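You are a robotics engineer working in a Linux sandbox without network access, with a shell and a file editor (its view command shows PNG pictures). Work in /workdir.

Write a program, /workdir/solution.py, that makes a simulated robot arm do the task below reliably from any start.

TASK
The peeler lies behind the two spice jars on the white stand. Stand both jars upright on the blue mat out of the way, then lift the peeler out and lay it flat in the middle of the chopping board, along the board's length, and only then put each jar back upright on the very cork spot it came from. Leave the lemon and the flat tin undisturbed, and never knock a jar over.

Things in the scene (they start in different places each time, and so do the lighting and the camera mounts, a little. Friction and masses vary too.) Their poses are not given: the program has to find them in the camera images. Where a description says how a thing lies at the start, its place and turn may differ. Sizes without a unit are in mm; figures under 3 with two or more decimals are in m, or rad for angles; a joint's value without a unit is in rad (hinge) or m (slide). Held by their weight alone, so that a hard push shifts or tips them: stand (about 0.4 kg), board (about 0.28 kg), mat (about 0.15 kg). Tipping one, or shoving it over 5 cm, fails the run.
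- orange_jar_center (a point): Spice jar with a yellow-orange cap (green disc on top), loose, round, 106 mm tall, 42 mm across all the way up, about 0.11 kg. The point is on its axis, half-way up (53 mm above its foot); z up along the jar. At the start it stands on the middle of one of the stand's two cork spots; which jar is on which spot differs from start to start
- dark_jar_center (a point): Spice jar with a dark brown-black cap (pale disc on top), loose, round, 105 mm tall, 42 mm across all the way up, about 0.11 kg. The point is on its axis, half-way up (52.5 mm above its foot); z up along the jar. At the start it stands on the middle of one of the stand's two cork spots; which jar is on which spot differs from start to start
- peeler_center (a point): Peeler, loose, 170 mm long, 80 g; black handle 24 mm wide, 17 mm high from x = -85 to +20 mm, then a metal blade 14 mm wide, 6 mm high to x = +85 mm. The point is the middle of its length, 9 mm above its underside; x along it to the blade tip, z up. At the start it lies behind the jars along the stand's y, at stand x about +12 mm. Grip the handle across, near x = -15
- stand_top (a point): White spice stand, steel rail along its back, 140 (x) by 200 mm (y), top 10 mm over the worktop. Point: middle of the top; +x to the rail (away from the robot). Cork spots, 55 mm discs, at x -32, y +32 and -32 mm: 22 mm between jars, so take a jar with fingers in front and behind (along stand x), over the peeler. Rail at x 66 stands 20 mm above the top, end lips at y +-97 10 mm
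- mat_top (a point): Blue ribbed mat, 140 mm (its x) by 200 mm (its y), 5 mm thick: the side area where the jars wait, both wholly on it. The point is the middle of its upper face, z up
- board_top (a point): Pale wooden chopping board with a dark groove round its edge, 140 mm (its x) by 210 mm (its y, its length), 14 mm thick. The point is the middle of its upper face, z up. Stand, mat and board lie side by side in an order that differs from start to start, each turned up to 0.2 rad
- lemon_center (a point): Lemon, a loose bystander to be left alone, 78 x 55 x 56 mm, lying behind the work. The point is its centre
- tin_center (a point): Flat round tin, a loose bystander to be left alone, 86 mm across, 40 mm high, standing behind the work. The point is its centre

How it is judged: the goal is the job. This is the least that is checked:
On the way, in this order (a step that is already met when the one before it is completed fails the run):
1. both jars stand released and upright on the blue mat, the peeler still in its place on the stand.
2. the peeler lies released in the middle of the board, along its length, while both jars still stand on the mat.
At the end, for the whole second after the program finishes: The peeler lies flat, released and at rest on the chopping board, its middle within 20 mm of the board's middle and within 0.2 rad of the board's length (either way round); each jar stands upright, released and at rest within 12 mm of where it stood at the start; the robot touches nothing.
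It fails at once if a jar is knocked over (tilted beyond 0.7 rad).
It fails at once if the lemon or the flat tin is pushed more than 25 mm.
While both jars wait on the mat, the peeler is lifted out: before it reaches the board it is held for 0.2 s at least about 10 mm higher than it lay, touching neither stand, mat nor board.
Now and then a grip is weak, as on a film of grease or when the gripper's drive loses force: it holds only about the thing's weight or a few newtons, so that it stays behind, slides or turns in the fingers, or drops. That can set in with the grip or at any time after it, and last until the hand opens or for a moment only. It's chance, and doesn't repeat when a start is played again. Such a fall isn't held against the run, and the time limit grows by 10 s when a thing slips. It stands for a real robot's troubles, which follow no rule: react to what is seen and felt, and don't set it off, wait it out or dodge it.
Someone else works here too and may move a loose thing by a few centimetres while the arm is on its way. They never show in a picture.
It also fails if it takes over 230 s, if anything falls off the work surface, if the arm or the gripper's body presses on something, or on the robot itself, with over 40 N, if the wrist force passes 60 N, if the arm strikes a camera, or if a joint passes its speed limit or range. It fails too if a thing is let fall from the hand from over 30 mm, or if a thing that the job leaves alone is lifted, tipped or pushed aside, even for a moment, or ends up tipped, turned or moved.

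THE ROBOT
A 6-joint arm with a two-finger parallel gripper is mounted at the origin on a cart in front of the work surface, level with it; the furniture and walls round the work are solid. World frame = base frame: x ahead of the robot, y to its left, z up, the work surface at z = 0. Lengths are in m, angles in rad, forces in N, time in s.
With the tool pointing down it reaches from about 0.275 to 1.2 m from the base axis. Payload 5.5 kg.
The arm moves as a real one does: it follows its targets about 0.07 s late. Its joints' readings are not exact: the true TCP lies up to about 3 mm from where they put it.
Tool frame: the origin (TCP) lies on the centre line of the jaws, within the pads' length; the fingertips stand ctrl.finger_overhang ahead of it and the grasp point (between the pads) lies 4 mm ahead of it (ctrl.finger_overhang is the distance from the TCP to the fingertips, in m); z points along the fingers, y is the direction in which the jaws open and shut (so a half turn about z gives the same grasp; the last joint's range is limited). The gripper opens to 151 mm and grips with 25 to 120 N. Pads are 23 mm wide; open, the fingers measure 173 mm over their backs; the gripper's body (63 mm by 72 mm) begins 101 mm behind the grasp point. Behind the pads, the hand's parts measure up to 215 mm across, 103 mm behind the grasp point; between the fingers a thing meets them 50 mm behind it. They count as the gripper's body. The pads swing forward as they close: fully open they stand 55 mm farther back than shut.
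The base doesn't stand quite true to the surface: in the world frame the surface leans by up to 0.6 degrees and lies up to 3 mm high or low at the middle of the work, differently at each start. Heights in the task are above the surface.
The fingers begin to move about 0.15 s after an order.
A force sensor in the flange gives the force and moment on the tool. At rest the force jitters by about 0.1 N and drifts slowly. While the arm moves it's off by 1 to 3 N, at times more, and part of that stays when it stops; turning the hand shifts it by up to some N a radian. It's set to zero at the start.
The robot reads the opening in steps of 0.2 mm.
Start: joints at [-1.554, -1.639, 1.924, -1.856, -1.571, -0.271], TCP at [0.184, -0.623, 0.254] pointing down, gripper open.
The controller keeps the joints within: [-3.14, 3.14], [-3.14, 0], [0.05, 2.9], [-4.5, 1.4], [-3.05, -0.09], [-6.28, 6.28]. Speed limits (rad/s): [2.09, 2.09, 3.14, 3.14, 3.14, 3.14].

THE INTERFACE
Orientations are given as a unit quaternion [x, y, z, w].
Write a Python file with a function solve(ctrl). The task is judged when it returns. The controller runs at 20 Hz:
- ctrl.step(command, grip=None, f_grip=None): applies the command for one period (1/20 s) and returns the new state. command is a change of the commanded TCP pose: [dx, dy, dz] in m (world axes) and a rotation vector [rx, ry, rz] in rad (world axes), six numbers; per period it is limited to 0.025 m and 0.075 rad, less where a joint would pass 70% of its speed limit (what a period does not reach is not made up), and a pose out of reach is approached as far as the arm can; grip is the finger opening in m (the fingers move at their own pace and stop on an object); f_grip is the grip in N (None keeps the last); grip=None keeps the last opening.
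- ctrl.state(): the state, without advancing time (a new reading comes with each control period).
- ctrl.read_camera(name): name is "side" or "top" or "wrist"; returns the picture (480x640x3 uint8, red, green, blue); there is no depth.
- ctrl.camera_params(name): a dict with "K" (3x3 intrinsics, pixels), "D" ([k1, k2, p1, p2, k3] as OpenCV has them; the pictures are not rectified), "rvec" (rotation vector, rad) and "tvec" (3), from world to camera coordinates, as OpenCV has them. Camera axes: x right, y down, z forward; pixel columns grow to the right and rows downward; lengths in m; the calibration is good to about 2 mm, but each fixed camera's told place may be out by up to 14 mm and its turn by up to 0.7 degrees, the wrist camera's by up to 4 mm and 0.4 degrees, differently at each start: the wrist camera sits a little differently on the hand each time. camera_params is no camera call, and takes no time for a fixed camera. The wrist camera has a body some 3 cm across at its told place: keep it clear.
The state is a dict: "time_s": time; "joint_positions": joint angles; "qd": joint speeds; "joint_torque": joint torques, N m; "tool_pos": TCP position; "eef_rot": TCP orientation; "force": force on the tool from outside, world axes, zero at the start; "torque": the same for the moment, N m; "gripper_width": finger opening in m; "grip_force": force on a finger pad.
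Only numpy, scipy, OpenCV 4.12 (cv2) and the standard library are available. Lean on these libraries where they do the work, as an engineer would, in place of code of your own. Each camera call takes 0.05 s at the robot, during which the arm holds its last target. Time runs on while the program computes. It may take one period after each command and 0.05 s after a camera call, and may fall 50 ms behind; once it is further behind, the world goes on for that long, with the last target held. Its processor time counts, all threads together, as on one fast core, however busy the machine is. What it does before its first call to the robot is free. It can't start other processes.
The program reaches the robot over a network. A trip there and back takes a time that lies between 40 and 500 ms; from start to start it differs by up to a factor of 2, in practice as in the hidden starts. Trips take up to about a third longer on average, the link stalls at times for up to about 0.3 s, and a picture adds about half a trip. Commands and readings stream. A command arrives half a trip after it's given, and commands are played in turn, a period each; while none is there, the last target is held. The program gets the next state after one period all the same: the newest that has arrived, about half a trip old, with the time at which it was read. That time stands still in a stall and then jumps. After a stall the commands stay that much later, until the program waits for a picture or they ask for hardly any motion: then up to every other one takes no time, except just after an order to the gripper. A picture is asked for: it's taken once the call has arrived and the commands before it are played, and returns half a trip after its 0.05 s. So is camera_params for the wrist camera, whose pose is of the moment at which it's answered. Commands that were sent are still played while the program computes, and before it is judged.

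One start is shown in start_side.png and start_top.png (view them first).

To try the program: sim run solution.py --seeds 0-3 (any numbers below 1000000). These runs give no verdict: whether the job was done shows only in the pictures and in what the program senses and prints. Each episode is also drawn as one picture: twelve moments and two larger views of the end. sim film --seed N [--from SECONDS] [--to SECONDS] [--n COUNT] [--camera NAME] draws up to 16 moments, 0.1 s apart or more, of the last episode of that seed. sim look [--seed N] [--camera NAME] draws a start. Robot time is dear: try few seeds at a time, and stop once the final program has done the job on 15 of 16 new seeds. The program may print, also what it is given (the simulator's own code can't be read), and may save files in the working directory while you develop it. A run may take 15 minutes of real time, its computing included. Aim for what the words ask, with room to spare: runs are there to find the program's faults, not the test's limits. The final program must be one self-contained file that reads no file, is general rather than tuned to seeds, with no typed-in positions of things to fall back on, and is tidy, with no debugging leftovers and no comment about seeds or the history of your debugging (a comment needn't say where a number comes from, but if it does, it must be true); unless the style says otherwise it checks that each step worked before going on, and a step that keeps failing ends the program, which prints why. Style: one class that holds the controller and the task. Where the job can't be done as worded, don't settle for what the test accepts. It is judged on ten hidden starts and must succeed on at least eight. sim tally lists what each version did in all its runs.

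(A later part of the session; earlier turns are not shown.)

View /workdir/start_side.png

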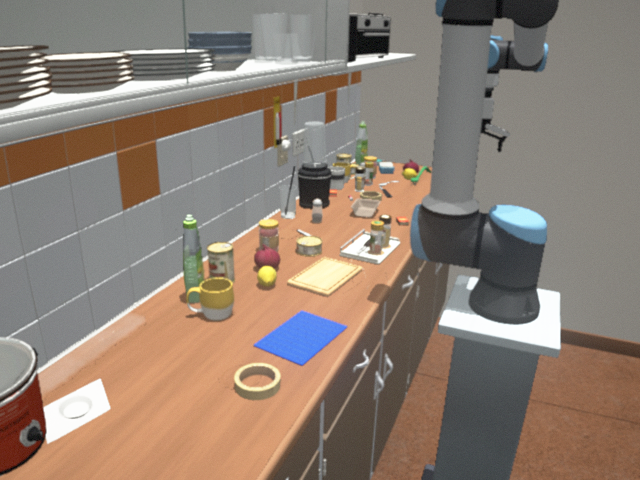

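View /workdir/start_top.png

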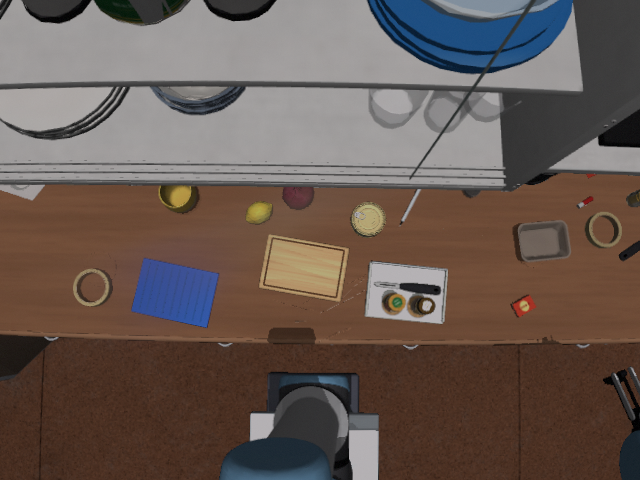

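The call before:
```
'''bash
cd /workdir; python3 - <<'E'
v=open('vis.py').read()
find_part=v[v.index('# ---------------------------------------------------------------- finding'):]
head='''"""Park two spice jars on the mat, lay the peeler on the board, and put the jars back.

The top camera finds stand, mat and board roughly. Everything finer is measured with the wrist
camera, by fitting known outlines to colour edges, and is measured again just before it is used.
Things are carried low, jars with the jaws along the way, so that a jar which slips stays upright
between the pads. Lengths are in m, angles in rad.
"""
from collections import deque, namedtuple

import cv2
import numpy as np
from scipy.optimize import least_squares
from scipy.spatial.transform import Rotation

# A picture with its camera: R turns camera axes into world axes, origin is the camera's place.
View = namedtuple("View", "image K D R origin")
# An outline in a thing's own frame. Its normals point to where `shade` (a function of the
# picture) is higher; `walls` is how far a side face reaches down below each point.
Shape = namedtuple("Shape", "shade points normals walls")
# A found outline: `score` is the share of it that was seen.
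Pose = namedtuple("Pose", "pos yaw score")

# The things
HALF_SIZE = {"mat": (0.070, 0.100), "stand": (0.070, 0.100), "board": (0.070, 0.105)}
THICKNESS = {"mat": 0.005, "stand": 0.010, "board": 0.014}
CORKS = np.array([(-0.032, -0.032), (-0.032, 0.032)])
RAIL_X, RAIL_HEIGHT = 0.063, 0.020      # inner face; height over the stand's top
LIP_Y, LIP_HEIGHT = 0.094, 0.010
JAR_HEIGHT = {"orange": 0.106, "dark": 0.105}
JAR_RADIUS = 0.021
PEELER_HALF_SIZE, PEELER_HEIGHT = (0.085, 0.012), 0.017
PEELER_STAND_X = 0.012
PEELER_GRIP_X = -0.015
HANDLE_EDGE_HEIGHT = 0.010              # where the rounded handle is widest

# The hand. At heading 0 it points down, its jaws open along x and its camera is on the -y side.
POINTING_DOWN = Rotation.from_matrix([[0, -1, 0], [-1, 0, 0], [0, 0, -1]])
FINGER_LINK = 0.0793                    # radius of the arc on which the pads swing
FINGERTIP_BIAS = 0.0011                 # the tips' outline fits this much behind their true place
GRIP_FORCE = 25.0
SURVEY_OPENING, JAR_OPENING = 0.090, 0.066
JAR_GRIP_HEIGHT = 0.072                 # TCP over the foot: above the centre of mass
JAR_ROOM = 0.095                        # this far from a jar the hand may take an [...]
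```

```text
seed 1: ran (140.64 s, 3.48 s of it while the program computed)
  peaks (forces smoothed over 0.04 s; joint_speed as a share of its limit): {'wrist_N': 11.58, 'joint_speed': 0.47}
  printed:
    Stopped the orange jar keeps catching on something on the way to the stand
    d/r_68040 order ['board', 'stand', 'mat'] alarms 0 looks 45
    jar err mm [538.9, 30.4] peeler 0.5 0.003
seed 1 drawn, picture: /workdir/pics/film_8_1.png
1 run
   3.6 v0 mount_error [] [([-0.0014, -0.0029, -0.0004])] 
   5.5 v1 mount_error [] [([-0.0014, -0.0029, -0.0004])] 
   8.2 v2 mount_error [] [([-0.0014, -0.0029, -0.0004])] 
   8.2 v2 refit ['board'] None Pose(pos=([ 0.5491, -0.3629,  0.0108]), yaw=(-0.034925956874342155), score=(0.9357142857142857))
   8.2 v2 refit ['stand'] None Pose(pos=([ 0.4865, -0.1072,  0.0079]), yaw=(-0.38675551956895304), score=(0.8455882352941176))
   8.2 v2 refit ['mat'] None Pose(pos=([0.5473, 0.3862, 0.0032]), yaw=(0.016573208373023573), score=(1.0))
   8.2 v2 see_peeler [] True Pose(pos=([ 0.4996, -0.1067,  0.0079]), yaw=(1.2090193434383103), score=(1.0))
   8.2 v2 find_cap ['orange'] Pose(pos=([ 0.4708, -0.0665,  0.1139]), yaw=(0.0), score=(0.9375)) [ 0.0018 -0.001   0.    ]
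   8.2 v2 find_cap ['orange'] Pose(pos=([ 0.4708, -0.0665,  0.1139]), yaw=(0.0), score=(0.9375)) [ 0. -0.  0.]
   8.2 v2 see_jar ['orange'] True [ 0.4708 -0.0665  0.0079]
   8.2 v2 find_cap ['dark'] Pose(pos=([ 0.4449, -0.1256,  0.1128]), yaw=(0.0), score=(0.75)) [ 0.0001 -0.0008  0.    ]
   8.2 v2 find_cap ['dark'] Pose(pos=([ 0.4449, -0.1256,  0.1128]), yaw=(0.0), score=(0.75)) [0. 0. 0.]
   8.2 v2 see_jar ['dark'] True [ 0.4449 -0.1256  0.0078]
   8.2 v2 survey [] None 
  11.5 v3 find_cap ['orange'] Pose(pos=([ 0.4708, -0.0665,  0.1139]), yaw=(0.0), score=(0.9625)) [0.0001 0.0001 0.    ]
  11.5 v3 find_cap ['orange'] Pose(pos=([ 0.4708, -0.0664,  0.1139]), yaw=(0.0), score=(0.9625)) [-0.  0.  0.]
  11.5 v3 see_jar ['orange'] True [ 0.4708 -0.0664  0.0079]
  13.4 v4 find_cap ['orange'] Pose(pos=([ 0.4708, -0.066 ,  0.1139]), yaw=(0.0), score=(0.8125)) [0.     0.0005 0.    ]
  13.4 v4 find_cap ['orange'] Pose(pos=([ 0.4708, -0.066 ,  0.1139]), yaw=(0.0), score=(0.8375)) [-0. -0.  0.]
  13.4 v4 see_jar ['orange'] True [ 0.4708 -0.066   0.0079]
  14.4 v4 close_hand [] True (0.040260000000000004, 25.03321812509057)
  14.4 v4 grip_jar ['orange'] True 
  15.5 v5 find_cap ['orange'] Pose(pos=([ 0.4708, -0.0662,  0.1299]), yaw=(0.0), score=(0.8125)) [ 0.     -0.0002  0.    ]
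  15.5 v5 jar_sits_in_hand ['orange'] True 
  15.5 v5 plan_jar_route ['orange'] ([(([ 0.4828, -0.0385]), (-0.4127645449207433), 0.04), (([0.5164, 0.4407]), (-1.6407816356537088), 0.12)], (0.026000000000000002)) 
  23.4 v6 find_cap ['orange'] Pose(pos=([0.5162, 0.4403, 0.1302]), yaw=(0.0), score=(0.8125)) [-0.0002 -0.0003  0.    ]
  23.4 v6 jar_sits_in_hand ['orange'] True 
  23.4 v6 refit ['mat'] None Pose(pos=([0.5471, 0.3865, 0.0032]), yaw=(0.01716594775670368), score=(0.7058823529411765))
  23.4 v6 carry_jar ['orange', 'mat'] True 
  26.1 v6 lower_onto [] None ('below expected mm', (1.0), 'F', (7.0))
  28.4 v7 find_cap ['orange'] Pose(pos=([0.5167, 0.4412, 0.1092]), yaw=(0.0), score=(0.9375)) [0.0003 0.0005 0.    ]
  28.4 v7 find_cap ['orange'] Pose(pos=([0.5167, 0.4412, 0.1092]), yaw=(0.0), score=(0.925)) [0. 0. 0.]
  28.4 v7 see_jar ['orange'] True [0.5167 0.4412 0.0032]
  28.4 v7 refit ['mat'] None Pose(pos=([0.5471, 0.3861, 0.0032]), yaw=(0.019777548187250735), score=(0.8382352941176471))
  28.4 v7 bring_jar ['orange', 'mat'] None 
  31.5 v8 find_cap ['dark'] Pose(pos=([ 0.4457, -0.1253,  0.1128]), yaw=(0.0), score=(0.8875)) [0.0008 0.0003 0.    ]
  31.5 v8 find_cap ['dark'] Pose(pos=([ 0.4457, -0.1253,  0.1128]), yaw=(0.0), score=(0.8875)) [-0.  0.  0.]
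  31.5 v8 see_jar ['dark'] True [ 0.4457 -0.1253  0.0078]
  33.4 v9 find_cap ['dark'] Pose(pos=([ 0.4458, -0.1251,  0.1128]), yaw=(0.0), score=(0.825)) [0.0001 0.0002 0.    ]
  33.4 v9 find_cap ['dark'] Pose(pos=([ 0.4458, -0.1251,  0.1128]), yaw=(0.0), score=(0.8125)) [ 0. -0.  0.]
  33.4 v9 see_jar ['dark'] True [ 0.4458 -0.1251  0.0078]
  34.3 v9 close_hand [] True (0.039894, 25.582130770017102)
  34.3 v9 grip_jar ['dark'] True 
  35.6 v10 find_cap ['dark'] Pose(pos=([ 0.4455, -0.1249,  0.1288]), yaw=(0.0), score=(0.775)) [-0.0003  0.0001  0.    ]
  35.6 v10 jar_sits_in_hand ['dark'] True 
  35.6 v10 plan_jar_route ['dark'] ([(([0.5182, 0.3306]), (-1.7283131991806853), 0.12)], (0.026000000000000002)) 
  41.0 v11 find_cap ['dark'] Pose(pos=([0.5179, 0.3305, 0.1291]), yaw=(0.0), score=(0.7125)) [-0.0003 -0.      0.    ]
  41.0 v11 jar_sits_in_hand ['dark'] True 
  41.0 v11 refit ['mat'] None Pose(pos=([0.5469, 0.3863, 0.0032]), yaw=(0.01880645809893479), score=(0.5808823529411765))
  41.0 v11 carry_jar ['dark', 'mat'] True 
  44.0 v11 lower_onto [] None ('below expected mm', (2.0), 'F', (3.1))
  46.4 v12 find_cap ['dark'] Pose(pos=([0.5186, 0.3307, 0.1081]), yaw=(0.0), score=(0.7875)) [0.0004 0.0001 0.    ]
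  46.4 v12 find_cap ['dark'] Pose(pos=([0.5186, 0.3307, 0.1081]), yaw=(0.0), score=(0.8)) [-0. -0.  0.]
  46.4 v12 see_jar ['dark'] True [0.5186 0.3307 0.0031]
  46.4 v12 refit ['mat'] None Pose(pos=([0.5467, 0.3861, 0.0032]), yaw=(0.018651871720678066), score=(0.8602941176470589))
  46.4 v12 bring_jar ['dark', 'mat'] None 
  49.0 v13 see_peeler [] True Pose(pos=([ 0.4996, -0.107 ,  0.0079]), yaw=(1.2062882101001682), score=(0.9759036144578314))
  50.9 v14 see_peeler [] True Pose(pos=([ 0.4995, -0.1072,  0.0079]), yaw=(1.2048089785357636), score=(0.9156626506024096))
  53.0 v14 close_hand [] True (0.020313, 24.605494826703307)
  53.0 v14 grip_peeler [] True 
  54.7 v15 peeler_sits_in_hand [] True [-0.     0.015 -0.024]
  60.7 v16 peeler_sits_in_hand [] True [-0.      0.0151 -0.024 ]
  60.7 v16 refit ['board'] None Pose(pos=([ 0.5492, -0.3631,  0.0108]), yaw=(-0.03295652459697391), score=(0.6357142857142857))
  60.7 v16 carry_peeler [] True 
  62.9 v16 lower_onto [] None ('below expected mm', (0.0), 'F', (10.7))
  65.5 v17 see_peeler [] True Pose(pos=([ 0.5494, -0.3628,  0.0108]), yaw=(1.5364090487093685), score=(0.963855421686747))
  65.5 v17 refit ['board'] None Pose(pos=([ 0.549 , -0.363 ,  0.0108]), yaw=(-0.031431690609271264), score=(0.8785714285714286))
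  65.5 v17 bring_peeler [] None 
  69.0 v18 find_cap ['dark'] Pose(pos=([0.5186, 0.3305, 0.1081]), yaw=(0.0), score=(0.8)) [ 0.     -0.0002  0.    ]
  69.0 v18 find_cap ['dark'] Pose(pos=([0.5186, 0.3305, 0.1081]), yaw=(0.0), score=(0.8)) [-0.  0.  0.]
  69.0 v18 see_jar ['dark'] True [0.5186 0.3305 0.0031]
  71.0 v19 find_cap ['dark'] Pose(pos=([0.5185, 0.3309, 0.1081]), yaw=(0.0), score=(0.775)) [-0.0001  0.0003  0.    ]
  71.0 v19 find_cap ['dark'] Pose(pos=([0.5185, 0.3308, 0.1081]), yaw=(0.0), score=(0.7625)) [ 0. -0.  0.]
  71.0 v19 see_jar ['dark'] True [0.5185 0.3308 0.0031]
  71.9 v19 close_hand [] True (0.039894, 25.469102477654815)
  71.9 v19 grip_jar ['dark'] True 
  73.2 v20 find_cap ['dark'] Pose(pos=([0.5179, 0.3308, 0.1291]), yaw=(0.0), score=(0.7625)) [-0.0006 -0.0001  0.    ]
  73.2 v20 jar_sits_in_hand ['dark'] True 
  73.2 v20 plan_jar_route ['dark'] ([(([ 0.4448, -0.1248]), (-1.731198918390537), 0.12)], (0.026000000000000002)) 
  78.6 v21 find_cap ['dark'] Pose(pos=([ 0.4441, -0.1246,  0.1288]), yaw=(0.0), score=(0.7625)) [-0.0007  0.0002  0.    ]
  78.6 v21 jar_sits_in_hand ['dark'] True 
  78.6 v21 refit ['stand'] None Pose(pos=([ 0.4871, -0.1073,  0.0079]), yaw=(-0.38545670131455595), score=(0.6985294117647058))
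  78.6 v21 carry_jar ['dark', 'stand'] True 
  80.1 v21 lower_onto [] None ('below expected mm', (-1.0), 'F', (9.8))
  82.5 v22 find_cap ['dark'] Pose(pos=([ 0.4452, -0.1254,  0.1128]), yaw=(0.0), score=(0.8125)) [ 0.0004 -0.0006  0.    ]
  82.5 v22 find_cap ['dark'] Pose(pos=([ 0.4452, -0.1254,  0.1128]), yaw=(0.0), score=(0.8375)) [ 0. -0.  0.]
  82.5 v22 see_jar ['dark'] True [ 0.4452 -0.1254  0.0078]
  82.5 v22 refit ['stand'] None Pose(pos=([ 0.4868, -0.1074,  0.0079]), yaw=(-0.3854750388062086), score=(0.7867647058823529))
  82.5 v22 bring_jar ['dark', 'stand'] None 
  85.5 v23 find_cap ['orange'] Pose(pos=([0.5167, 0.4411, 0.1092]), yaw=(0.0), score=(0.925)) [ 0.0001 -0.0001  0.    ]
  85.5 v23 find_cap ['orange'] Pose(pos=([0.5167, 0.4411, 0.1092]), yaw=(0.0), score=(0.925)) [0. 0. 0.]
  85.5 v23 see_jar ['orange'] True [0.5167 0.4411 0.0032]
  87.5 v24 find_cap ['orange'] Pose(pos=([0.5169, 0.4416, 0.1092]), yaw=(0.0), score=(0.8625)) [0.0001 0.0005 0.    ]
  87.5 v24 find_cap ['orange'] Pose(pos=([0.5169, 0.4416, 0.1092]), yaw=(0.0), score=(0.8625)) [0. 0. 0.]
  87.5 v24 see_jar ['orange'] True [0.5169 0.4416 0.0032]
  88.4 v24 close_hand [] True (0.040077, 25.651917490888536)
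  88.4 v24 grip_jar ['orange'] True 
  89.7 v25 find_cap ['orange'] Pose(pos=([0.5166, 0.4412, 0.1302]), yaw=(0.0), score=(0.775)) [-0.0003 -0.0004  0.    ]
  89.7 v25 jar_sits_in_hand ['orange'] True 
  89.7 v25 plan_jar_route ['orange'] ([(([ 0.4806, -0.0372]), (-1.6463780847807974), 0.12)], (0.026000000000000002)) 
  95.5 v26 find_cap ['orange'] Pose(pos=([ 0.4803, -0.0374,  0.1299]), yaw=(0.0), score=(0.85)) [-0.0003 -0.0002  0.    ]
  95.5 v26 jar_sits_in_hand ['orange'] True 
  95.5 v26 refit ['stand'] None Pose(pos=([ 0.4869, -0.1081,  0.0079]), yaw=(-0.3846455849015356), score=(0.7647058823529411))
  95.5 v26 plan_jar_route ['orange'] ([(([ 0.4692, -0.0664]), (-0.3863222523458747), 0.04)], 0.026) 
  98.7 v27 find_cap ['orange'] Pose(pos=([ 0.4693, -0.0666,  0.1299]), yaw=(0.0), score=(0.825)) [ 0.     -0.0002  0.    ]
  98.7 v27 jar_sits_in_hand ['orange'] True 
  98.7 v27 refit ['stand'] None Pose(pos=([ 0.4904, -0.0975,  0.0079]), yaw=(-0.3863621244601382), score=(0.5))
  98.7 v27 plan_jar_route ['orange'] ([(([ 0.4728, -0.0558]), (-0.3767609495388724), 0.04)], 0.026) 
 100.3 v28 find_cap ['orange'] Pose(pos=([ 0.4728, -0.056 ,  0.1299]), yaw=(0.0), score=(0.8375)) [ 0.     -0.0003  0.    ]
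 100.3 v28 jar_sits_in_hand ['orange'] True 
 100.3 v28 refit ['stand'] None Pose(pos=([ 0.4787, -0.1261,  0.0079]), yaw=(-0.3858433079850565), score=(0.49264705882352944))
 100.3 v28 plan_jar_route ['orange'] ([(([ 0.4802, -0.037 ]), (-0.3767609495388724), 0.04), (([ 0.4796, -0.0368]), (-0.3731457685693913), 0.12)], (0.026000000000000002)) 
 102.8 v29 find_cap ['orange'] Pose(pos=([ 0.4796, -0.0371,  0.1299]), yaw=(0.0), score=(0.85)) [ 0.     -0.0003  0.    ]
 102.8 v29 jar_sits_in_hand ['orange'] True 
 102.8 v29 refit ['stand'] None Pose(pos=([ 0.4863, -0.1076,  0.0079]), yaw=(-0.385249256100045), score=(0.5073529411764706))
 102.8 v29 plan_jar_route ['orange'] ([(([ 0.4687, -0.0659]), (-0.37544265261937415), 0.04)], 0.026) 
 104.6 v30 find_cap ['orange'] Pose(pos=([ 0.4687, -0.0662,  0.1299]), yaw=(0.0), score=(0.85)) [ 0.0001 -0.0003  0.    ]
 104.6 v30 jar_sits_in_hand ['orange'] True 
 104.6 v30 refit ['stand'] None Pose(pos=([ 0.4741, -0.1376,  0.0079]), yaw=(-0.38530040625778117), score=(0.49264705882352944))
 104.6 v30 plan_jar_route ['orange'] ([(([ 0.4801, -0.037 ]), (-0.37544265261937415), 0.04), (([ 0.479 , -0.0366]), (-0.36932682695868113), 0.12)], (0.026000000000000002)) 
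 107.3 v31 find_cap ['orange'] Pose(pos=([ 0.479 , -0.0369,  0.1299]), yaw=(0.0), score=(0.8375)) [-0.     -0.0003  0.    ]
 107.3 v31 jar_sits_in_hand ['orange'] True 
 107.3 v31 refit ['stand'] None Pose(pos=([ 0.4865, -0.1071,  0.0079]), yaw=(-0.3864803273403303), score=(0.5073529411764706))
 107.3 v31 plan_jar_route ['orange'] ([(([ 0.4689, -0.0654]), (-0.37549600319099863), 0.04)], 0.026) 
 109.2 v32 find_cap ['orange'] Pose(pos=([ 0.4689, -0.0657,  0.1299]), yaw=(0.0), score=(0.8375)) [ 0.     -0.0002  0.    ]
 109.2 v32 jar_sits_in_hand ['orange'] True 
 109.2 v32 refit ['stand'] None Pose(pos=([ 0.4747, -0.1359,  0.0079]), yaw=(-0.3871385338339296), score=(0.47794117647058826))
 109.2 v32 plan_jar_route ['orange'] ([(([ 0.4801, -0.037 ]), (-0.37549600319099863), 0.04), (([ 0.479 , -0.0366]), (-0.36946258417764266), 0.12)], (0.026000000000000002)) 
 112.0 v33 find_cap ['orange'] Pose(pos=([ 0.479 , -0.0369,  0.1299]), yaw=(0.0), score=(0.8125)) [ 0.     -0.0003  0.    ]
 112.0 v33 jar_sits_in_hand ['orange'] True 
 112.0 v33 refit ['stand'] None Pose(pos=([ 0.4864, -0.1072,  0.0079]), yaw=(-0.3867799957101922), score=(0.5147058823529411))
 112.0 v33 plan_jar_route ['orange'] ([(([ 0.4689, -0.0655]), (-0.37563023895416503), 0.04)], 0.026) 
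 113.8 v34 find_cap ['orange'] Pose(pos=([ 0.4689, -0.0657,  0.1299]), yaw=(0.0), score=(0.8125)) [ 0.0001 -0.0002  0.    ]
 113.8 v34 jar_sits_in_hand ['orange'] True 
 113.8 v34 refit ['stand'] None Pose(pos=([ 0.4748, -0.1356,  0.0079]), yaw=(-0.3869648069746942), score=(0.49264705882352944))
 113.8 v34 plan_jar_route ['orange'] ([(([ 0.4801, -0.037 ]), (-0.37563023895416503), 0.04), (([ 0.479 , -0.0366]), (-0.36966992488849204), 0.12)], (0.026000000000000002)) 
 116.6 v35 find_cap ['orange'] Pose(pos=([ 0.479 , -0.0369,  0.1299]), yaw=(0.0), score=(0.8625)) [-0.     -0.0003  0.    ]
 116.6 v35 jar_sits_in_hand ['orange'] True 
 116.6 v35 refit ['stand'] None Pose(pos=([ 0.4865, -0.1071,  0.0079]), yaw=(-0.3866209373306434), score=(0.5147058823529411))
 116.6 v35 plan_jar_route ['orange'] ([(([ 0.4689, -0.0654]), (-0.37546589302272704), 0.04)], 0.026) 
 118.4 v36 find_cap ['orange'] Pose(pos=([ 0.4689, -0.0656,  0.1299]), yaw=(0.0), score=(0.825)) [ 0.     -0.0002  0.    ]
 118.4 v36 jar_sits_in_hand ['orange'] True 
 118.4 v36 refit ['stand'] None Pose(pos=([ 0.4747, -0.1359,  0.0079]), yaw=(-0.38703748388335124), score=(0.4852941176470588))
 118.4 v36 plan_jar_route ['orange'] ([(([ 0.4801, -0.037 ]), (-0.37546589302272704), 0.04), (([ 0.4792, -0.0366]), (-0.3703910413993441), 0.12)], (0.026000000000000002)) 
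 121.2 v37 find_cap ['orange'] Pose(pos=([ 0.4792, -0.0369,  0.1299]), yaw=(0.0), score=(0.85)) [-0.     -0.0003  0.    ]
 121.2 v37 jar_sits_in_hand ['orange'] True 
 121.2 v37 refit ['stand'] None Pose(pos=([ 0.4864, -0.1072,  0.0079]), yaw=(-0.3863420539850623), score=(0.5220588235294118))
 121.2 v37 plan_jar_route ['orange'] ([(([ 0.4688, -0.0655]), (-0.37528089581453816), 0.04)], 0.026) 
 123.0 v38 find_cap ['orange'] Pose(pos=([ 0.4688, -0.0658,  0.1299]), yaw=(0.0), score=(0.7875)) [-0.     -0.0002  0.    ]
 123.0 v38 jar_sits_in_hand ['orange'] True 
 123.0 v38 refit ['stand'] None Pose(pos=([ 0.4748, -0.1356,  0.0079]), yaw=(-0.38644753028260775), score=(0.47794117647058826))
 123.0 v38 plan_jar_route ['orange'] ([(([ 0.4801, -0.037 ]), (-0.37528089581453816), 0.04), (([ 0.479 , -0.0366]), (-0.36911605645673884), 0.12)], (0.026000000000000002)) 
 125.8 v39 find_cap ['orange'] Pose(pos=([ 0.479 , -0.0369,  0.1299]), yaw=(0.0), score=(0.8625)) [ 0.0001 -0.0003  0.    ]
 125.8 v39 jar_sits_in_hand ['orange'] True 
 125.8 v39 refit ['stand'] None Pose(pos=([ 0.4864, -0.1072,  0.0079]), yaw=(-0.3864711451075763), score=(0.5147058823529411))
 125.8 v39 plan_jar_route ['orange'] ([(([ 0.4688, -0.0655]), (-0.3751261647670905), 0.04)], 0.026) 
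 127.7 v40 find_cap ['orange'] Pose(pos=([ 0.4688, -0.0657,  0.1299]), yaw=(0.0), score=(0.825)) [ 0.     -0.0002  0.    ]
 127.7 v40 jar_sits_in_hand ['orange'] True 
 127.7 v40 refit ['stand'] None Pose(pos=([ 0.4747, -0.1357,  0.0079]), yaw=(-0.3867227813748151), score=(0.47794117647058826))
 127.7 v40 plan_jar_route ['orange'] ([(([ 0.4801, -0.037 ]), (-0.3751261647670905), 0.04), (([ 0.479 , -0.0366]), (-0.369020649098184), 0.12)], (0.026000000000000002)) 
 130.4 v41 find_cap ['orange'] Pose(pos=([ 0.4789, -0.0369,  0.1299]), yaw=(0.0), score=(0.8375)) [-0.     -0.0003  0.    ]
 130.4 v41 jar_sits_in_hand ['orange'] True 
 130.4 v41 refit ['stand'] None Pose(pos=([ 0.4864, -0.1072,  0.0079]), yaw=(-0.38640737041303014), score=(0.5147058823529411))
 130.4 v41 plan_jar_route ['orange'] ([(([ 0.4688, -0.0655]), (-0.37498508661182495), 0.04)], 0.026) 
 132.3 v42 find_cap ['orange'] Pose(pos=([ 0.4688, -0.0658,  0.1299]), yaw=(0.0), score=(0.85)) [ 0.     -0.0003  0.    ]
 132.3 v42 jar_sits_in_hand ['orange'] True 
 132.3 v42 refit ['stand'] None Pose(pos=([ 0.4748, -0.1356,  0.0079]), yaw=(-0.3869487962430578), score=(0.47794117647058826))
 132.3 v42 plan_jar_route ['orange'] ([(([ 0.48 , -0.037]), (-0.37498508661182495), 0.04), (([ 0.4791, -0.0366]), (-0.36969528656709283), 0.12)], (0.026000000000000002)) 
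 135.1 v43 find_cap ['orange'] Pose(pos=([ 0.4791, -0.0369,  0.1299]), yaw=(0.0), score=(0.8375)) [ 0.     -0.0003  0.    ]
 135.1 v43 jar_sits_in_hand ['orange'] True 
 135.1 v43 refit ['stand'] None Pose(pos=([ 0.4865, -0.1071,  0.0079]), yaw=(-0.38636599055081833), score=(0.5220588235294118))
 135.1 v43 plan_jar_route ['orange'] ([(([ 0.4689, -0.0654]), (-0.37567010599817063), 0.04)], 0.026) 
 136.9 v44 find_cap ['orange'] Pose(pos=([ 0.4689, -0.0657,  0.1299]), yaw=(0.0), score=(0.825)) [ 0.     -0.0002  0.    ]
 136.9 v44 jar_sits_in_hand ['orange'] True 
 136.9 v44 refit ['stand'] None Pose(pos=([ 0.4747, -0.1357,  0.0079]), yaw=(-0.3869068917223955), score=(0.4852941176470588))
 136.9 v44 plan_jar_route ['orange'] ([(([ 0.4801, -0.037 ]), (-0.37567010599817063), 0.04), (([ 0.479 , -0.0366]), (-0.3694842420856501), 0.12)], (0.026000000000000002))
```

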